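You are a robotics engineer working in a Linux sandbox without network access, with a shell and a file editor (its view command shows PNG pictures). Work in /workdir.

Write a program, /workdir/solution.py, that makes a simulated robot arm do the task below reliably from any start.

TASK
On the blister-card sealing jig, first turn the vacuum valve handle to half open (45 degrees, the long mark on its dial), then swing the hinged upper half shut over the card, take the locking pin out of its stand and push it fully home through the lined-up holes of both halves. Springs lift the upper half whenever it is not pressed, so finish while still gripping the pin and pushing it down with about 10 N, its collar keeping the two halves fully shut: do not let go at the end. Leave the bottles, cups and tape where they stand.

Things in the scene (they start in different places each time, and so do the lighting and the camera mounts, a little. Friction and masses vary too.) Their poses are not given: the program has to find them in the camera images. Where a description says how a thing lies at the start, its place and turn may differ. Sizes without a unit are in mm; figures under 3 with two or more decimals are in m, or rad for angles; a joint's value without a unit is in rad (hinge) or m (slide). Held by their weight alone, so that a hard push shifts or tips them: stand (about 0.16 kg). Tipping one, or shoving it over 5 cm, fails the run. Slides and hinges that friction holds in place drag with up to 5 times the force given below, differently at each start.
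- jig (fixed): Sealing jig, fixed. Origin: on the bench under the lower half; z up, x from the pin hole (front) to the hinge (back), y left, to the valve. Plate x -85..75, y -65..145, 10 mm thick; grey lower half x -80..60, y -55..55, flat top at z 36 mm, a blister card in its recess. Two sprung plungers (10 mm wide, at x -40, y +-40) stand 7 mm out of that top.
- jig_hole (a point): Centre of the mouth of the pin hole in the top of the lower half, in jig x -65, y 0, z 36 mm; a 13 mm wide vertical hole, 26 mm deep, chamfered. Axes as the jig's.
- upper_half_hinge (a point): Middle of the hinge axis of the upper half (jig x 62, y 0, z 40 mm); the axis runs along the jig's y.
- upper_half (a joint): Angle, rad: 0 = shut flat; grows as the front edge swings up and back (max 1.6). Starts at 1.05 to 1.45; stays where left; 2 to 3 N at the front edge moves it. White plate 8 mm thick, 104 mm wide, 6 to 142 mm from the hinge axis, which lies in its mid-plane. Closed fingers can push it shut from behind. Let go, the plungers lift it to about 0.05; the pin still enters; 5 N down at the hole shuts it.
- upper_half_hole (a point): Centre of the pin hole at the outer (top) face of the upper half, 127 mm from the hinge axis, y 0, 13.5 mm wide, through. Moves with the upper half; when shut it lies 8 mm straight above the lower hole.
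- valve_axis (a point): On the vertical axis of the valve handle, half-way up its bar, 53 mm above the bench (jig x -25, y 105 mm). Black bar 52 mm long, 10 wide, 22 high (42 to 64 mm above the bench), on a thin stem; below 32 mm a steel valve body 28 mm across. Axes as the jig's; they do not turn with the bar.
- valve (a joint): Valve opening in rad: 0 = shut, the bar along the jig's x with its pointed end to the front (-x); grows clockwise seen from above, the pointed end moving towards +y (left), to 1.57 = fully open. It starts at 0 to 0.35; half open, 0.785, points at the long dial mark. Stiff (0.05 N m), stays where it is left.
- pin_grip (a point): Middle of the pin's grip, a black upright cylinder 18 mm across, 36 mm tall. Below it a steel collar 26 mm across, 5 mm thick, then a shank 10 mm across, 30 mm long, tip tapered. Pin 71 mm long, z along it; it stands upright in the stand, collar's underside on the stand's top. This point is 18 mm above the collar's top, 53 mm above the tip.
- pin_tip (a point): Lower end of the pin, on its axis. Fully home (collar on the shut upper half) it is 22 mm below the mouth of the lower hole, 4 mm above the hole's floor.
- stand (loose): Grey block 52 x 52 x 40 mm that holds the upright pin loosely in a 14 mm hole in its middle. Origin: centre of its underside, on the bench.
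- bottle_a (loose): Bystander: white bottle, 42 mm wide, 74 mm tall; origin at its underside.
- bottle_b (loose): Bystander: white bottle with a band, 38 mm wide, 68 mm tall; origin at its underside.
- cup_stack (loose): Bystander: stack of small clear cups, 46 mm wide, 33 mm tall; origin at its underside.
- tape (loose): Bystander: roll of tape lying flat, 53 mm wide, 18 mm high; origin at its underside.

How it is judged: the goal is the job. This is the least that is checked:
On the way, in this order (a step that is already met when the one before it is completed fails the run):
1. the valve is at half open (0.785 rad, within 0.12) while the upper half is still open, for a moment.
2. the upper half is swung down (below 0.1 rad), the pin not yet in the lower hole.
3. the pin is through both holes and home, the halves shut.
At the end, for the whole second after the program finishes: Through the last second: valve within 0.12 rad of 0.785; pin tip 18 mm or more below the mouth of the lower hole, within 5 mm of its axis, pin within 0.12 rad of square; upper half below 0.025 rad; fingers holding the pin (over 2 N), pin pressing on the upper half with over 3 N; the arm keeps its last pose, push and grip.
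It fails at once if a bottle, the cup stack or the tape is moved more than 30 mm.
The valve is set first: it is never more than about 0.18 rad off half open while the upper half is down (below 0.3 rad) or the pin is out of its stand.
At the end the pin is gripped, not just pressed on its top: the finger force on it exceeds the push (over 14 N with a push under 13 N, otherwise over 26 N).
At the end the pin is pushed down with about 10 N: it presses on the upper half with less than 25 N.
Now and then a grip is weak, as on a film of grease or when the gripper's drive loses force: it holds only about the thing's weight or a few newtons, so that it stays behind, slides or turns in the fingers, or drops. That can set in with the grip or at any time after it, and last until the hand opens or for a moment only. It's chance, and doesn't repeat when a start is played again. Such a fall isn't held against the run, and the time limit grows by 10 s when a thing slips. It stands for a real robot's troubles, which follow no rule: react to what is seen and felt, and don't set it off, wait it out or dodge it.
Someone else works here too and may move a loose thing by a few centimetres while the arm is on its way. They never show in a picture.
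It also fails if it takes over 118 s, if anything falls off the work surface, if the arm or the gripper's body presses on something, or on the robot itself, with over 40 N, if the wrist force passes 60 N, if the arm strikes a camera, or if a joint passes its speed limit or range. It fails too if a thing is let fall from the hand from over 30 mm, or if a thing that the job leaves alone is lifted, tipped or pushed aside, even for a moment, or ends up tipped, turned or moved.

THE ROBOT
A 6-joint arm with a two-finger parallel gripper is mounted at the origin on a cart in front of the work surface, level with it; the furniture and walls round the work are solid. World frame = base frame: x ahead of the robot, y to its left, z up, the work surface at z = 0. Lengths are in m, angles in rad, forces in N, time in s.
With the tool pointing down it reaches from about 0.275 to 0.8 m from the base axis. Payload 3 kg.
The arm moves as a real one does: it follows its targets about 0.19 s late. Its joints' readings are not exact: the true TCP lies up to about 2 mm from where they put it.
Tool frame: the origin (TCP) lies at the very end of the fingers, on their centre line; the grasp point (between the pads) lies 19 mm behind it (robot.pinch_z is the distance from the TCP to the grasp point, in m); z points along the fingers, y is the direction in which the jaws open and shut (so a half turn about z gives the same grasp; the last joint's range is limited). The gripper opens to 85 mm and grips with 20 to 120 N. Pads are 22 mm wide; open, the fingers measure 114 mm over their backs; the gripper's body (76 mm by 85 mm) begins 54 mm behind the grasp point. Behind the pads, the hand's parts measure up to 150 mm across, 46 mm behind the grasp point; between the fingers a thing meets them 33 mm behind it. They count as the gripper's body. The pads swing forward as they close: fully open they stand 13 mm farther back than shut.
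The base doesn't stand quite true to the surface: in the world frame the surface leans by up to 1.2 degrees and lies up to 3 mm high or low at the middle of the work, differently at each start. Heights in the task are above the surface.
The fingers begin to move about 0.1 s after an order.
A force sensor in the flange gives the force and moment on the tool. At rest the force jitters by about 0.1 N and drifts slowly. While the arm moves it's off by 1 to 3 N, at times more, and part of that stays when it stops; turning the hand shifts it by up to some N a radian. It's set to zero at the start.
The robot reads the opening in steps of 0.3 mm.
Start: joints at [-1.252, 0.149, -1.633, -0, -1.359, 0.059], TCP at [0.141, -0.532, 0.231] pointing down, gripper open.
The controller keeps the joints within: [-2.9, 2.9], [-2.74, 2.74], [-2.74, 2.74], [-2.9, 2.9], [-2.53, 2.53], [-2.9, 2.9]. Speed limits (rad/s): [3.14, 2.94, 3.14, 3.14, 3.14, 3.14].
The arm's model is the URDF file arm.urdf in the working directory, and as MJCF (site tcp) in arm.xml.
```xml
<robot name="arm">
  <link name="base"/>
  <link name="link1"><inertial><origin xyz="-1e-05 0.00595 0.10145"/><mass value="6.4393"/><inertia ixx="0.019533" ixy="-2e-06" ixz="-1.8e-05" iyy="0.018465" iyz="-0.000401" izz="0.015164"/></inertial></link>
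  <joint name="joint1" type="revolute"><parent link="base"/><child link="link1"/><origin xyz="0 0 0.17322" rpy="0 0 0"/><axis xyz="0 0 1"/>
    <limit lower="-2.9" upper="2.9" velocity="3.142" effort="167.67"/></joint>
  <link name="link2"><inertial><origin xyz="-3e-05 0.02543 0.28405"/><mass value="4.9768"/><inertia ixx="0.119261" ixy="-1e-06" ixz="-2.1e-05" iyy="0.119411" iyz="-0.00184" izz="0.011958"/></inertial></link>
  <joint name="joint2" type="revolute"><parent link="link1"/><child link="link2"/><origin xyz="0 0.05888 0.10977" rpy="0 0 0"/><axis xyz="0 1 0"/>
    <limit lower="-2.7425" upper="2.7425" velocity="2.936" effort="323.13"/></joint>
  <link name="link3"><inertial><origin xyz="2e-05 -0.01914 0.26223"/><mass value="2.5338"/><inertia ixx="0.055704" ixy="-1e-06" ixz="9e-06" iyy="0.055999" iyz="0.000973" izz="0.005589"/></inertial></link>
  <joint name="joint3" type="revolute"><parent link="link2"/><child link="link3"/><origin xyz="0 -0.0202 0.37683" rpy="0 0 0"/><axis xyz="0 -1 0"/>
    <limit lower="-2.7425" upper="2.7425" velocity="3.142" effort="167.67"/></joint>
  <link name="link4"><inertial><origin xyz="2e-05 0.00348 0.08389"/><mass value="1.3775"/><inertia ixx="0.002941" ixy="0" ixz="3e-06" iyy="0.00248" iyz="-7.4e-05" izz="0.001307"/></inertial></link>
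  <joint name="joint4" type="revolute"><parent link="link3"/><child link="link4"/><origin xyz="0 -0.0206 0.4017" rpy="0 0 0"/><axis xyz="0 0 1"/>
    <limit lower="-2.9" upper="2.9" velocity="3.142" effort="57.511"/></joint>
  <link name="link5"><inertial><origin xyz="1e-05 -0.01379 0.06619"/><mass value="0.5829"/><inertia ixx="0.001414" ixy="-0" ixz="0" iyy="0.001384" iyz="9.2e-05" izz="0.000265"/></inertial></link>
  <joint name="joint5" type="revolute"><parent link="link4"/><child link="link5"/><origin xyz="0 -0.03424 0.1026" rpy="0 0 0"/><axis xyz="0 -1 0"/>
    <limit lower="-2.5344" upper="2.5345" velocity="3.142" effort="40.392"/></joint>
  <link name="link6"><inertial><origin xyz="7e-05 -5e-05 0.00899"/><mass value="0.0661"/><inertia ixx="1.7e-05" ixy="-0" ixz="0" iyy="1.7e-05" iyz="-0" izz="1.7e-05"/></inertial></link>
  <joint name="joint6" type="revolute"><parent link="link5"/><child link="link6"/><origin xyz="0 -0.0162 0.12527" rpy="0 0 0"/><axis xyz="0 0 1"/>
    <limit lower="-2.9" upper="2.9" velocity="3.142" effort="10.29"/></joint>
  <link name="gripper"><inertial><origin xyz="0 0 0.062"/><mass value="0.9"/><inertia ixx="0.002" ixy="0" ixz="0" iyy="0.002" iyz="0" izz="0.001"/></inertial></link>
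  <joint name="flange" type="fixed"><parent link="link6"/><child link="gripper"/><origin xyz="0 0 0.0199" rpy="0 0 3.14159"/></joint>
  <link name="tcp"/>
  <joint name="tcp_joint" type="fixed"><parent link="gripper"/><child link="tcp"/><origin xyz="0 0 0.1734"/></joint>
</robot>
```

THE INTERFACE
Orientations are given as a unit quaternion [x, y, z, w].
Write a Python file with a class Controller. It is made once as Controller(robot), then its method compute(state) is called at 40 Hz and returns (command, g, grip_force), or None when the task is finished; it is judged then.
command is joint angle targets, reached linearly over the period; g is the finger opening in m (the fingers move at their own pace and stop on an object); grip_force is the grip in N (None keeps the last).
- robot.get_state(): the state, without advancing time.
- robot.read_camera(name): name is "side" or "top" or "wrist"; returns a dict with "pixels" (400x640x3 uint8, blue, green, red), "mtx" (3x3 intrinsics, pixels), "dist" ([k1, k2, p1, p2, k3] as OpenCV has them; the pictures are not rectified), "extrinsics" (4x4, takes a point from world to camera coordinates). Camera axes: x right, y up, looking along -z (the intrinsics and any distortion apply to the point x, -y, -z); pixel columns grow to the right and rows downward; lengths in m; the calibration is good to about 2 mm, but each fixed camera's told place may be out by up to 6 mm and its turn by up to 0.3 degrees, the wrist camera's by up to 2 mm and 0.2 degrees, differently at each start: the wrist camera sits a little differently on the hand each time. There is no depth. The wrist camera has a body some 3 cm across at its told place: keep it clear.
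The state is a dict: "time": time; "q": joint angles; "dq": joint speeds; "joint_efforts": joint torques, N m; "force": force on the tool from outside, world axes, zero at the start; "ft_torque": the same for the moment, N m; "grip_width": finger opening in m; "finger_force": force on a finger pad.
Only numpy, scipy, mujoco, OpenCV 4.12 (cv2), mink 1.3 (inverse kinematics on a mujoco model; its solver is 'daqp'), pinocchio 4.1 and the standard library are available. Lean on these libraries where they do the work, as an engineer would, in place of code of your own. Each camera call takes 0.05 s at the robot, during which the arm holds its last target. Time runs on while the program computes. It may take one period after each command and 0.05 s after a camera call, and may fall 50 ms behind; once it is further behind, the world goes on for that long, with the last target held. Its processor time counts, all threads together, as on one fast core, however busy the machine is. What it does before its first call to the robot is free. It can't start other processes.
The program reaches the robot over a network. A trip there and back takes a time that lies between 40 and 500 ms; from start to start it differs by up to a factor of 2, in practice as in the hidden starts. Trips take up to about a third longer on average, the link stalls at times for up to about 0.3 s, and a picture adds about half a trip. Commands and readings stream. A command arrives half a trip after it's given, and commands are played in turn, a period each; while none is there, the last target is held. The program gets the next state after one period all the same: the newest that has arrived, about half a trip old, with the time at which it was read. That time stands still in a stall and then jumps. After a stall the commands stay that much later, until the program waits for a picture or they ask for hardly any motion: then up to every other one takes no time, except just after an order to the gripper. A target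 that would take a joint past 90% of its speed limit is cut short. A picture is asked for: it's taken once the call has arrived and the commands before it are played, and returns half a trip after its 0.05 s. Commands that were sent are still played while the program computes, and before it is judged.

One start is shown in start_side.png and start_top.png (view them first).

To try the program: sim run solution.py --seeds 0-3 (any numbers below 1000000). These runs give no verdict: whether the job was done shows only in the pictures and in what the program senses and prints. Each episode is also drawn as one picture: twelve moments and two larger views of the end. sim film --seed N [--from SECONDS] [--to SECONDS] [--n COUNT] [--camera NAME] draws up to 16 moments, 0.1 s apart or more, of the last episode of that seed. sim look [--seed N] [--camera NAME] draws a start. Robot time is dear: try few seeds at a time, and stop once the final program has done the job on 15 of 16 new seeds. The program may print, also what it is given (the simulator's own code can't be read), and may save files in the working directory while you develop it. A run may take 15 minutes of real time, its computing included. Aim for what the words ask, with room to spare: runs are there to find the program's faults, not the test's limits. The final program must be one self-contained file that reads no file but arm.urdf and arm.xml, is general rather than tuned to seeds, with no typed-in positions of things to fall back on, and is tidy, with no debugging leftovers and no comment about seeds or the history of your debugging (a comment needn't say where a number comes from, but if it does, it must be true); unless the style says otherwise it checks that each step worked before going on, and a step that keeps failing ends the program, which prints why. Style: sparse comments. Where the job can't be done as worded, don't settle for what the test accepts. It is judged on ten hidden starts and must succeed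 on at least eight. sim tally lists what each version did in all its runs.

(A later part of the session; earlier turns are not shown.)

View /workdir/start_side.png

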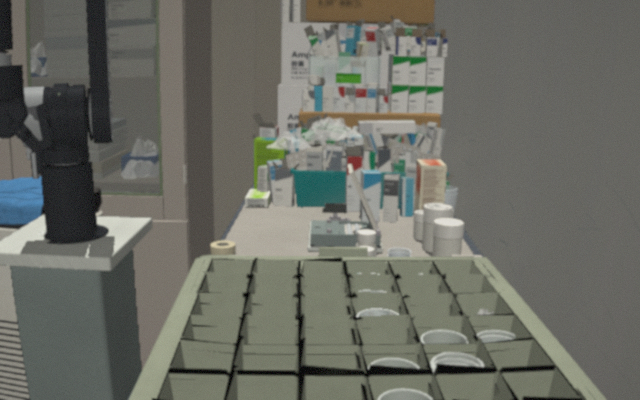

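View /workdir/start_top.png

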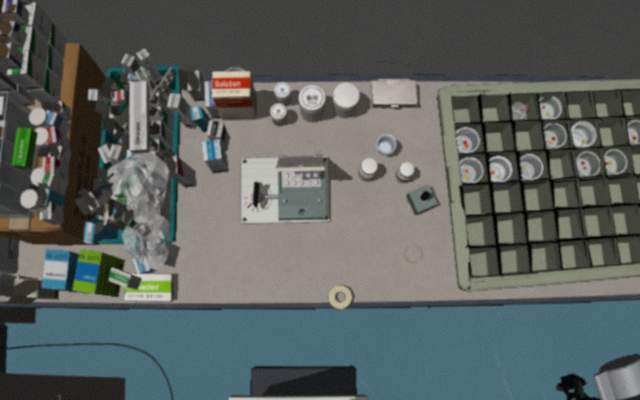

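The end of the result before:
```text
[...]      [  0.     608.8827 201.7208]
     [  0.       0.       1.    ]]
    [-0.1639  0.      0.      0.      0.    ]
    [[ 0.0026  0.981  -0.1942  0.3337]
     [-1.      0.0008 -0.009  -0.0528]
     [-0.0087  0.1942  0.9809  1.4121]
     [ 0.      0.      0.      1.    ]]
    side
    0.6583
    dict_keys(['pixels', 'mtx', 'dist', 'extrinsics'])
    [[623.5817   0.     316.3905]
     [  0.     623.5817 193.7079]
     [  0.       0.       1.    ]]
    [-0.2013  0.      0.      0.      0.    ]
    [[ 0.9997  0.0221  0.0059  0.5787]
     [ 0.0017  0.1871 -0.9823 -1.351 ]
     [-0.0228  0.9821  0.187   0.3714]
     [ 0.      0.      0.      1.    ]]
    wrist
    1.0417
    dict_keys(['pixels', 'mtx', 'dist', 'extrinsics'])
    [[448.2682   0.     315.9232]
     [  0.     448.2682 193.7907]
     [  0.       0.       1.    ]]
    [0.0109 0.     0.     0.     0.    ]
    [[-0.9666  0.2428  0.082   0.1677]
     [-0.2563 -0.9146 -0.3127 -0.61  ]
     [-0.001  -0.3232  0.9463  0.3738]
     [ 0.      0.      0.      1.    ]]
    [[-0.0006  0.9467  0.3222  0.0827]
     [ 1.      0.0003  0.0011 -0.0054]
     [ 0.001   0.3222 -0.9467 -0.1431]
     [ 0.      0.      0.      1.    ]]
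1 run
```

```bash
cd /workdir; cat > dev/probe1.py <<'E'
import numpy as np, mujoco, pickle, mink, os, time
from scipy.spatial.transform import Rotation as Rot
def tool(yaw,lean=0.):
    return (Rot.from_euler('z',yaw)*Rot.from_euler('y',-lean)).as_matrix()@np.diag([1.,-1,-1])
class Controller:
    def __init__(s,robot):
        s.r=robot; s.m=mujoco.MjModel.from_xml_path('arm.xml'); s.c=mink.Configuration(s.m)
        s.t=mink.FrameTask('tcp','site',1.,1.); s.gen=s.run(); s.out=[]
    def ik(s,p,R):
        s.c.update(s.q); s.t.set_target(mink.SE3.from_rotation_and_translation(mink.SO3.from_matrix(R),np.array(p)))
        for i in range(60):
            s.c.integrate_inplace(0.5*mink.solve_ik(s.c,[s.t],1.,'daqp',1e-6),1.)
        return s.c.q.copy()
    def go(s,p,R):
        q0=s.q;q1=s.ik(p,R);n=int(max(1.,np.abs(q1-q0).max()*1.6)*40)
        for i in range(n):
            u=(i+1)/n;s.q=q0+(q1-q0)*u**3*(10-15*u+6*u*u);yield
        for i in range(20): yield
    def shot(s,n):
        c=s.r.read_camera(n);c['name']=n;c['st']=s.r.get_state();c['qc']=s.q;s.out.append(c)
    def run(s):
        s.q=s.st['q'].copy()
        s.shot('top')
        yield from s.go([0.16,-0.52,0.36],tool(-1.3))
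        for p,y,l in [([0.55,-0.08,0.36],0,0.33),([0.56,0.05,0.24],0,0.33),([0.56,0.05,0.24],0,0),([0.56,0.05,0.24],1.3,0.1),([0.56,0.05,0.24],-1.3,0.1),([0.54,-0.23,0.20],0,0.),([0.54,-0.23,0.16],0,0.33)]:
            yield from s.go(p,tool(y,l)); s.shot('wrist'); print(np.round(s.q,2),np.round(s.st['q']-s.q,4),np.round(s.st['force'],2))
        s.g=0.
        for i in range(50): yield
        s.shot('wrist')
        k=len(os.listdir('data'))
        pickle.dump(s.out,open(f'data/a{k}_{os.getpid()}.pkl','wb'))
    g=0.085
    def compute(s,st):
        s.st=st
        try: next(s.gen)
        except StopIteration: return None
        return s.q,s.g,30
E
sim run dev/probe1.py --seeds 0-5; ls data pics
```

```text
seed 0: ran (25.4 s)
  peaks (forces smoothed over 0.04 s; joint_speed as a share of its limit): {'wrist_N': 1.1, 'joint_speed': 0.37}
  printed:
    [-0.11 -0.14 -1.69  0.04 -1.26 -0.11] [-0.0011  0.0002  0.0019 -0.0012 -0.0016  0.0008] [-7.86 -3.09 -2.1 ]
    [ 0.18 -0.09 -1.9  -0.07 -1.01  0.21] [-0.0008 -0.0024  0.0012  0.0018 -0.001  -0.0017] [-6.83 -4.32 -2.04]
    [ 0.15  0.18 -1.58 -0.   -1.38  0.15] [ 0.003  -0.0013 -0.0029 -0.0023  0.0025  0.001 ] [-7.99 -3.5  -0.68]
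    [ 0.09  0.15 -1.61  0.1  -1.35 -1.23] [ 0.0001  0.0019  0.002  -0.0001 -0.0018  0.0013] [ -6.15 -11.48  -0.43]
    [ 0.2   0.16 -1.61 -0.1  -1.36  1.52] [ 0.     -0.0002 -0.0005  0.0002  0.0003 -0.0001] [-0.63  0.63 -0.62]
    [-0.35  0.26 -1.56  0.   -1.31 -0.35] [ 0.0004 -0.0001 -0.0005 -0.0008 -0.0007  0.0004] [-7.75 -2.94 -0.22]
    [-0.42  0.08 -1.88  0.17 -0.89 -0.51] [ 0.0002  0.0033  0.0036 -0.0006 -0.0017  0.0006] [-7.   -3.01 -1.85]
seed 1: ran (24.36 s)
  peaks (forces smoothed over 0.04 s; joint_speed as a share of its limit): {'wrist_N': 1.1, 'joint_speed': 0.37}
  printed:
    [-0.11 -0.14 -1.69  0.04 -1.26 -0.11] [-0.001   0.0002  0.0013 -0.0008 -0.001   0.0005] [0.27 6.01 1.41]
    [ 0.18 -0.09 -1.9  -0.07 -1.01  0.21] [-0.0007 -0.0014  0.0009  0.0011 -0.0004 -0.0007] [-0.14  5.9   1.75]
    [ 0.15  0.18 -1.58 -0.   -1.38  0.15] [ 0.0018 -0.0013 -0.002  -0.0016  0.0015  0.0007] [0.99 6.52 0.31]
    [ 0.09  0.15 -1.61  0.1  -1.35 -1.23] [ 0.      0.0007  0.001  -0.     -0.001   0.0002] [-2.77  8.84  0.73]
    [ 0.2   0.16 -1.61 -0.1  -1.36  1.52] [ 0.0001 -0.0001 -0.0005  0.0001  0.0002 -0.    ] [ 0.39  0.25 -0.16]
    [-0.35  0.26 -1.56  0.   -1.31 -0.35] [ 0.0002 -0.     -0.0003 -0.0005 -0.0005  0.0001] [ 2.34  6.11 -0.17]
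    [-0.42  0.08 -1.88  0.17 -0.89 -0.51] [ 0.0002  0.0022  0.0024 -0.0003 -0.0008  0.0002] [1.14 5.67 1.29]
seed 2: ran (24.38 s)
  peaks (forces smoothed over 0.04 s; joint_speed as a share of its limit): {'wrist_N': 1.09, 'joint_speed': 0.37}
  printed:
    [-0.11 -0.14 -1.69  0.04 -1.26 -0.11] [-0.001   0.0002  0.0013 -0.0008 -0.001   0.0005] [-0.65  1.71  1.34]
    [ 0.18 -0.09 -1.9  -0.07 -1.01  0.21] [-0.0007 -0.0014  0.0008  0.0011 -0.0004 -0.0007] [-0.35  1.09  1.07]
    [ 0.15  0.18 -1.58 -0.   -1.38  0.15] [ 0.0018 -0.0013 -0.002  -0.0016  0.0015  0.0006] [-0.55  1.91 -0.74]
    [ 0.09  0.15 -1.61  0.1  -1.35 -1.23] [ 0.      0.0007  0.001  -0.     -0.001   0.0002] [-2.32  1.49 -0.91]
    [ 0.2   0.16 -1.61 -0.1  -1.36  1.52] [ 0.0001 -0.0001 -0.0005  0.0001  0.0002 -0.    ] [0.22 0.07 0.85]
    [-0.35  0.26 -1.56  0.   -1.31 -0.35] [ 0.0003 -0.     -0.0003 -0.0005 -0.0005  0.0002] [-0.18  2.12 -0.54]
    [-0.42  0.08 -1.88  0.17 -0.89 -0.51] [ 0.0002  0.0022  0.0024 -0.0003 -0.0008  0.0002] [-0.94  2.08  0.36]
seed 3: ran (25.67 s)
  peaks (forces smoothed over 0.04 s; joint_speed as a share of its limit): {'wrist_N': 1.1, 'joint_speed': 0.37}
  printed:
    [-0.11 -0.14 -1.69  0.04 -1.26 -0.11] [-0.0012  0.0002  0.0021 -0.0013 -0.0018  0.0009] [-1.55 -0.66 -0.84]
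    [ 0.18 -0.09 -1.9  -0.07 -1.01  0.21] [-0.0009 -0.0025  0.0013  0.0018 -0.0011 -0.0019] [-1.6   0.13 -1.05]
    [ 0.15  0.18 -1.58 -0.   -1.38  0.15] [ 0.003  -0.0018 -0.0036 -0.0025  0.0036  0.0012] [-2.09 -0.25 -1.15]
    [ 0.09  0.15 -1.61  0.1  -1.35 -1.23] [-0.      0.0014  0.0016 -0.     -0.0015  0.0008] [-2.35 -1.51 -0.98]
    [ 0.2   0.16 -1.61 -0.1  -1.36  1.52] [ 0.     -0.0002 -0.0005  0.0002  0.0003 -0.0002] [-0.36 -0.66 -0.4 ]
    [-0.35  0.26 -1.56  0.   -1.31 -0.35] [ 0.0005 -0.0001 -0.0005 -0.0009 -0.0008  0.0005] [-2.52 -0.2  -0.62]
    [-0.42  0.08 -1.88  0.17 -0.89 -0.51] [ 0.0002  0.0035  0.0038 -0.0007 -0.002   0.0007] [-1.64 -0.59 -1.44]
seed 4: ran (24.8 s)
  peaks (forces smoothed over 0.04 s; joint_speed as a share of its limit): {'wrist_N': 1.1, 'joint_speed': 0.37}
  printed:
    [-0.11 -0.14 -1.69  0.04 -1.26 -0.11] [-0.001   0.0003  0.0014 -0.0009 -0.0011  0.0005] [ 3.94 -0.89  0.29]
    [ 0.18 -0.09 -1.9  -0.07 -1.01  0.21] [-0.0007 -0.0017  0.0009  0.0012 -0.0005 -0.0009] [ 3.33 -1.3   0.51]
    [ 0.15  0.18 -1.58 -0.   -1.38  0.15] [ 0.0021 -0.0013 -0.0022 -0.0018  0.0017  0.0007] [ 5.66 -0.7  -0.98]
    [ 0.09  0.15 -1.61  0.1  -1.35 -1.23] [ 0.      0.0008  0.0011 -0.     -0.001   0.0003] [ 6.52  2.73 -0.29]
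    [ 0.2   0.16 -1.61 -0.1  -1.36  1.52] [ 0.     -0.0001 -0.0005  0.0001  0.0002 -0.    ] [0.69 0.44 0.88]
    [-0.35  0.26 -1.56  0.   -1.31 -0.35] [ 0.0003 -0.     -0.0004 -0.0006 -0.0006  0.0002] [ 4.49 -0.07  0.02]
    [-0.42  0.08 -1.88  0.17 -0.89 -0.51] [ 0.0002  0.0023  0.0026 -0.0003 -0.0009  0.0003] [ 3.83 -0.3   0.7 ]
seed 5: ran (25.66 s)
  peaks (forces smoothed over 0.04 s; joint_speed as a share of its limit): {'wrist_N': 1.11, 'joint_speed': 0.37}
  printed:
    [-0.11 -0.14 -1.69  0.04 -1.26 -0.11] [-0.0011  0.0002  0.0021 -0.0013 -0.0018  0.0008] [-2.61 -3.95  0.05]
    [ 0.18 -0.09 -1.9  -0.07 -1.01  0.21] [-0.0008 -0.0024  0.0012  0.0018 -0.001  -0.0017] [-2.45 -2.89 -0.82]
    [ 0.15  0.18 -1.58 -0.   -1.38  0.15] [ 0.0035 -0.0013 -0.0034 -0.0026  0.003   0.0011] [-1.78 -3.05 -0.17]
    [ 0.09  0.15 -1.61  0.1  -1.35 -1.23] [-0.      0.0015  0.0017 -0.0001 -0.0015  0.0008] [ 0.65 -5.88  0.16]
    [ 0.2   0.16 -1.61 -0.1  -1.36  1.52] [ 0.     -0.0002 -0.0005  0.0002  0.0003 -0.0002] [ 0.31 -0.69 -0.41]
    [-0.35  0.26 -1.56  0.   -1.31 -0.35] [ 0.0005 -0.0001 -0.0005 -0.0009 -0.0008  0.0005] [-1.55 -2.56  0.2 ]
    [-0.42  0.08 -1.88  0.17 -0.89 -0.51] [ 0.0002  0.0036  0.0039 -0.0008 -0.002   0.0008] [-3.15 -2.72 -0.83]
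seed 0 drawn, picture: /workdir/pics/film_7_0.png
seed 1 drawn, picture: /workdir/pics/film_7_1.png
seed 2 drawn, picture: /workdir/pics/film_7_2.png
seed 3 drawn, picture: /workdir/pics/film_7_3.png
seed 4 drawn, picture: /workdir/pics/film_7_4.png
seed 5 drawn, picture: /workdir/pics/film_7_5.png
6 run
data:
a0_1048.pkl
a1_1041.pkl
a2_1042.pkl
a3_1046.pkl
a4_1075.pkl
a5_1078.pkl

pics:
film_7_0.png
film_7_1.png
film_7_2.png
film_7_3.png
film_7_4.png
film_7_5.png
look_1.png
look_2.png
look_3.png
look_4.png
look_5.png
look_6.png
look_7.png
```

```bash
cd /workdir; python -c "
import cv2,numpy as np,pickle,glob
for k,f in enumerate(sorted(glob.glob('data/a*'))):
    d=pickle.load(open(f,'rb'))
    ims=[c['pixels'] for c in d]
    cv2.imwrite(f'm{k}.png',np.vstack([np.hstack(ims[i:i+3]) for i in (0,3,6)]))"
```

View /workdir/m0.png

View /workdir/m4.png

View /workdir/pics/film_7_0.png

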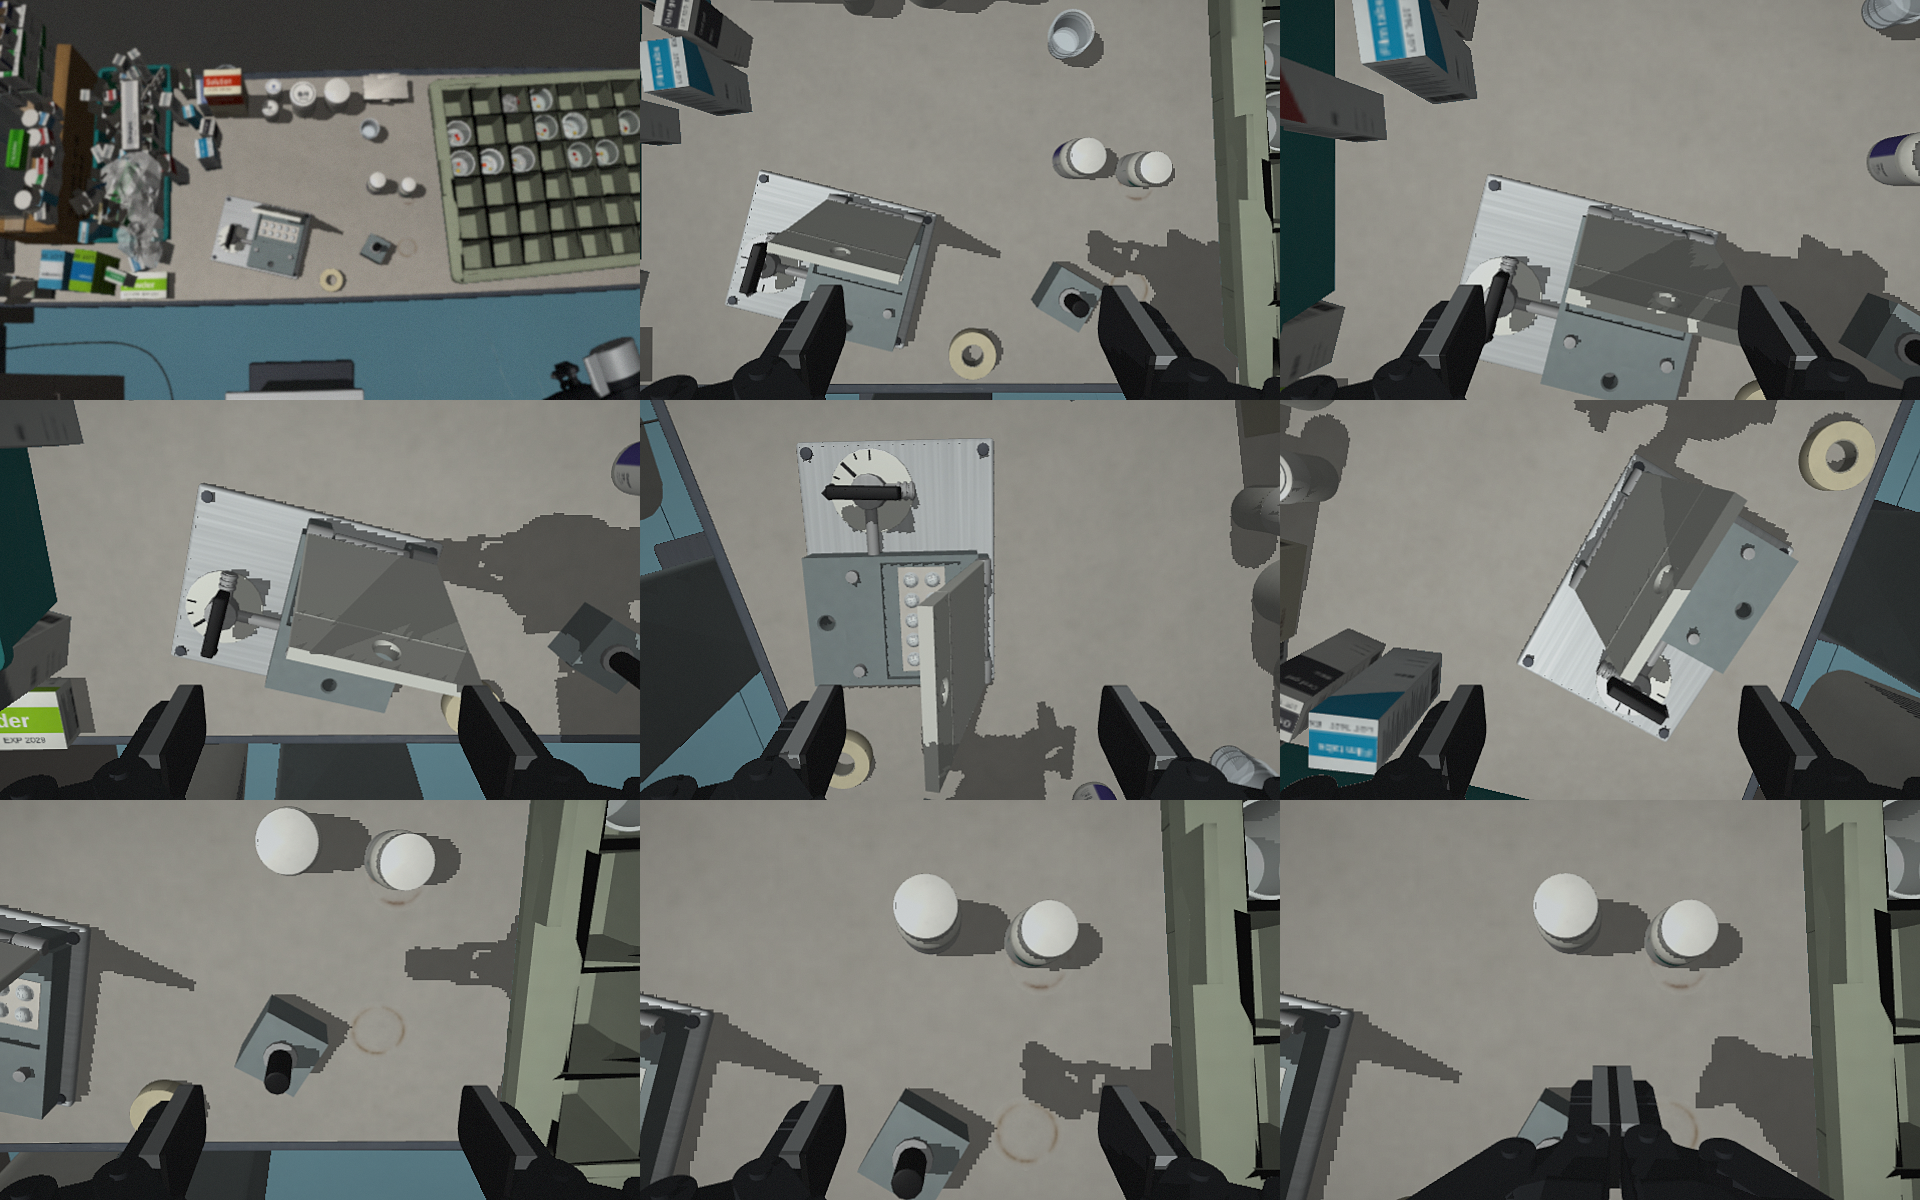

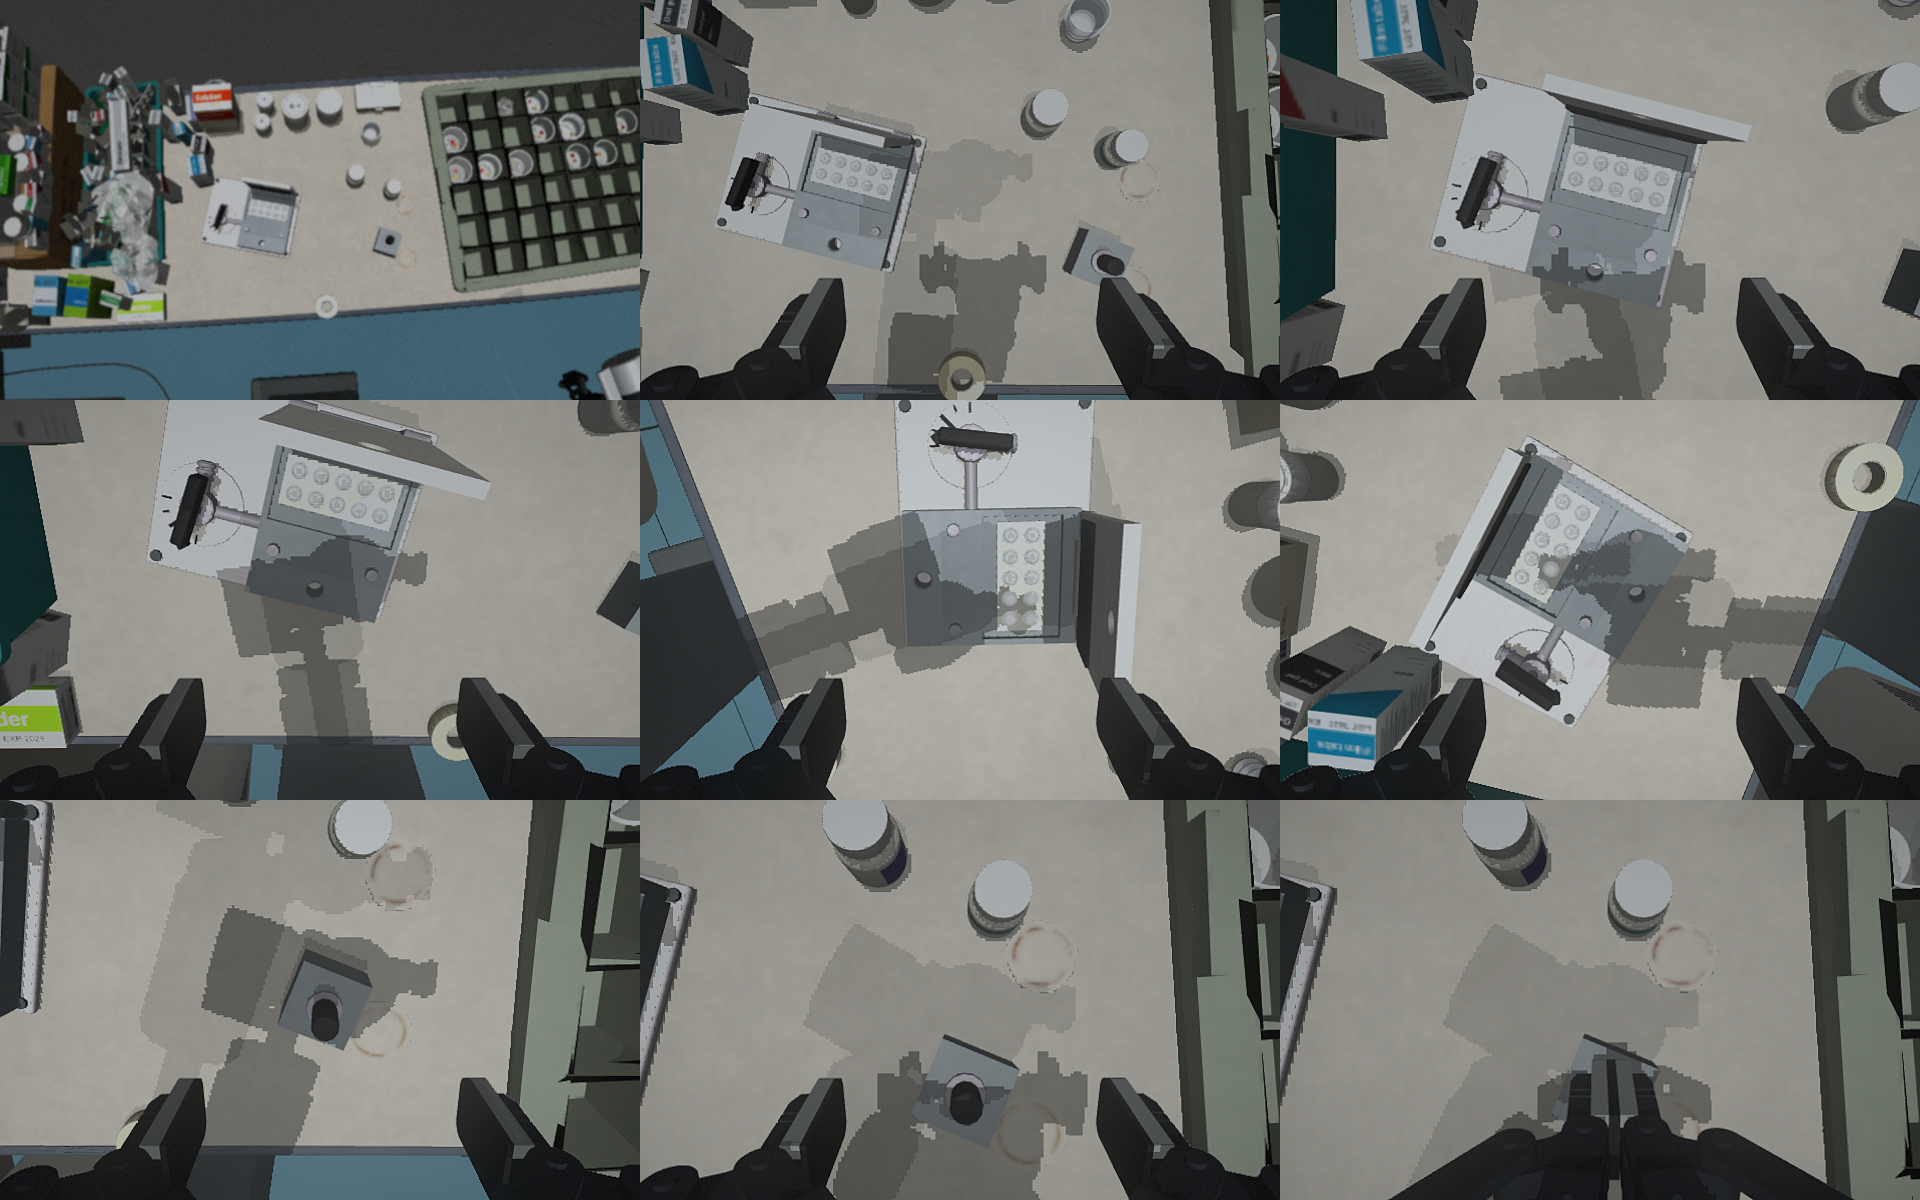

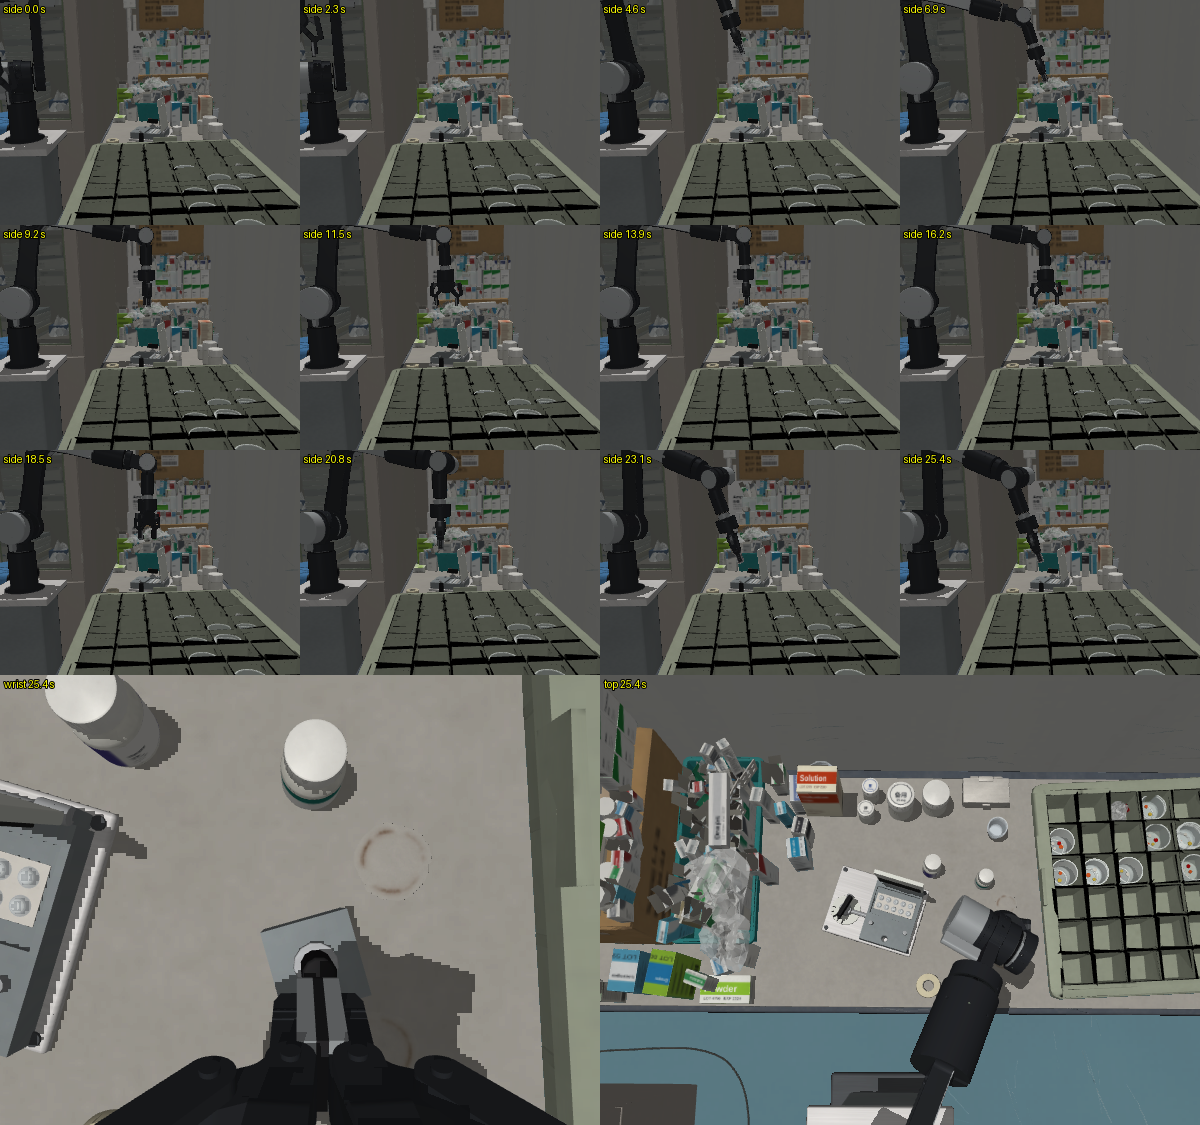

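```bash
cd /workdir; python -c "
import cv2,numpy as np,pickle,glob
D=[pickle.load(open(f,'rb')) for f in sorted(glob.glob('data/a*'))]
ims=[cv2.resize(d[4]['pixels'][0:300,120:440],None,fx=2,fy=2,interpolation=cv2.INTER_CUBIC) for d in D]
cv2.imwrite('m.png',np.vstack([np.hstack(ims[:3]),np.hstack(ims[3:])]))
ims=[cv2.resize(d[6]['pixels'][100:313,210:423],None,fx=3,fy=3,interpolation=cv2.INTER_CUBIC) for d in D]
cv2.imwrite('m1.png',np.vstack([np.hstack(ims[:3]),np.hstack(ims[3:])]))
import mujoco
m=mujoco.MjModel.from_xml_path('arm.xml');dd=mujoco.MjData(m)
np.set_printoptions(precision=4,suppress=True,linewidth=150)
for d in D[:2]:
  for c in d[1:]:
    for q in (c['st']['q'],c['qc']):
      dd.qpos[:]=q;mujoco.mj_kinematics(m,dd);T=np.eye(4);T[:3,:3]=dd.site_xmat[0].reshape(3,3);T[:3,3]=dd.site_xpos[0]
      X=np.linalg.inv(T)@np.linalg.inv(c['extrinsics']);print(X[:3,3],X[:3,2],end=' | ')
    print(c['st']['time'],c['st']['grip_width'])
  print(c['mtx'].ravel(),c['dist'])
"
```

View /workdir/m.png

View /workdir/m1.png

```text
[ 0.0828 -0.0052 -0.1432] [ 0.3222  0.0009 -0.9467] | [ 0.0828 -0.0049 -0.1433] [ 0.3224  0.0008 -0.9466] | 4.2333 0.08515600000000001
[ 0.0828 -0.0053 -0.1433] [ 0.3219  0.0013 -0.9468] | [ 0.0829 -0.0051 -0.1436] [ 0.3216  0.0016 -0.9469] | 6.0167 0.08515600000000001
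[ 0.0826 -0.0055 -0.1433] [ 0.3218  0.0008 -0.9468] | [ 0.0825 -0.0055 -0.1435] [ 0.3213  0.0005 -0.947 ] | 7.8 0.08515600000000001
[ 0.0828 -0.0053 -0.1431] [ 0.3223  0.0012 -0.9466] | [ 0.0828 -0.0053 -0.1431] [ 0.3223  0.0014 -0.9466] | 10.7583 0.08515600000000001
[ 0.0827 -0.0054 -0.1431] [ 0.3222  0.0012 -0.9467] | [ 0.0827 -0.0053 -0.1428] [ 0.3223  0.0007 -0.9466] | 15.9417 0.08515600000000001
[ 0.0827 -0.0054 -0.1431] [ 0.3224  0.001  -0.9466] | [ 0.0827 -0.0054 -0.143 ] [ 0.3226  0.0009 -0.9465] | 19.7 0.08515600000000001
[ 0.0829 -0.0053 -0.143 ] [ 0.3223  0.0011 -0.9466] | [ 0.0831 -0.0053 -0.143 ] [ 0.3223  0.0011 -0.9466] | 21.475 0.08515600000000001
[ 0.0827 -0.0054 -0.1431] [ 0.3222  0.0011 -0.9467] | [ 0.0827 -0.0054 -0.1431] [ 0.3222  0.0011 -0.9467] | 23.0083 0.0
[448.2682   0.     315.9232   0.     448.2682 193.7907   0.       0.       1.    ] [0.0109 0.     0.     0.     0.    ]
[ 0.0828 -0.0051 -0.1433] [ 0.3222  0.0009 -0.9467] | [ 0.0828 -0.0049 -0.1433] [ 0.3224  0.0008 -0.9466] | 4.425 0.08515600000000001
[ 0.0828 -0.0052 -0.1434] [ 0.3218  0.0014 -0.9468] | [ 0.0829 -0.0051 -0.1436] [ 0.3215  0.0016 -0.9469] | 6.325 0.08515600000000001
[ 0.0826 -0.0055 -0.1431] [ 0.3219  0.0007 -0.9468] | [ 0.0825 -0.0055 -0.1431] [ 0.3218  0.0004 -0.9468] | 8.225 0.08515600000000001
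[ 0.0828 -0.0053 -0.1431] [ 0.3223  0.0013 -0.9466] | [ 0.0828 -0.0053 -0.1431] [ 0.3224  0.0015 -0.9466] | 11.2833 0.08515600000000001
[ 0.0827 -0.0054 -0.1431] [ 0.3223  0.0012 -0.9466] | [ 0.0827 -0.0053 -0.1428] [ 0.3223  0.0007 -0.9466] | 16.5917 0.08515600000000001
[ 0.0827 -0.0054 -0.1431] [ 0.3224  0.001  -0.9466] | [ 0.0827 -0.0054 -0.143 ] [ 0.3226  0.0009 -0.9465] | 20.4583 0.08515600000000001
[ 0.0829 -0.0053 -0.143 ] [ 0.3223  0.0011 -0.9466] | [ 0.0831 -0.0053 -0.143 ] [ 0.3223  0.0011 -0.9466] | 22.3583 0.08515600000000001
[ 0.0827 -0.0054 -0.1431] [ 0.3222  0.0011 -0.9467] | [ 0.0827 -0.0054 -0.1431] [ 0.3222  0.0011 -0.9467] | 23.9917 0.0
[448.2682   0.     315.9232   0.     448.2682 193.7907   0.       0.       1.    ] [0.0109 0.     0.     0.     0.    ]
```

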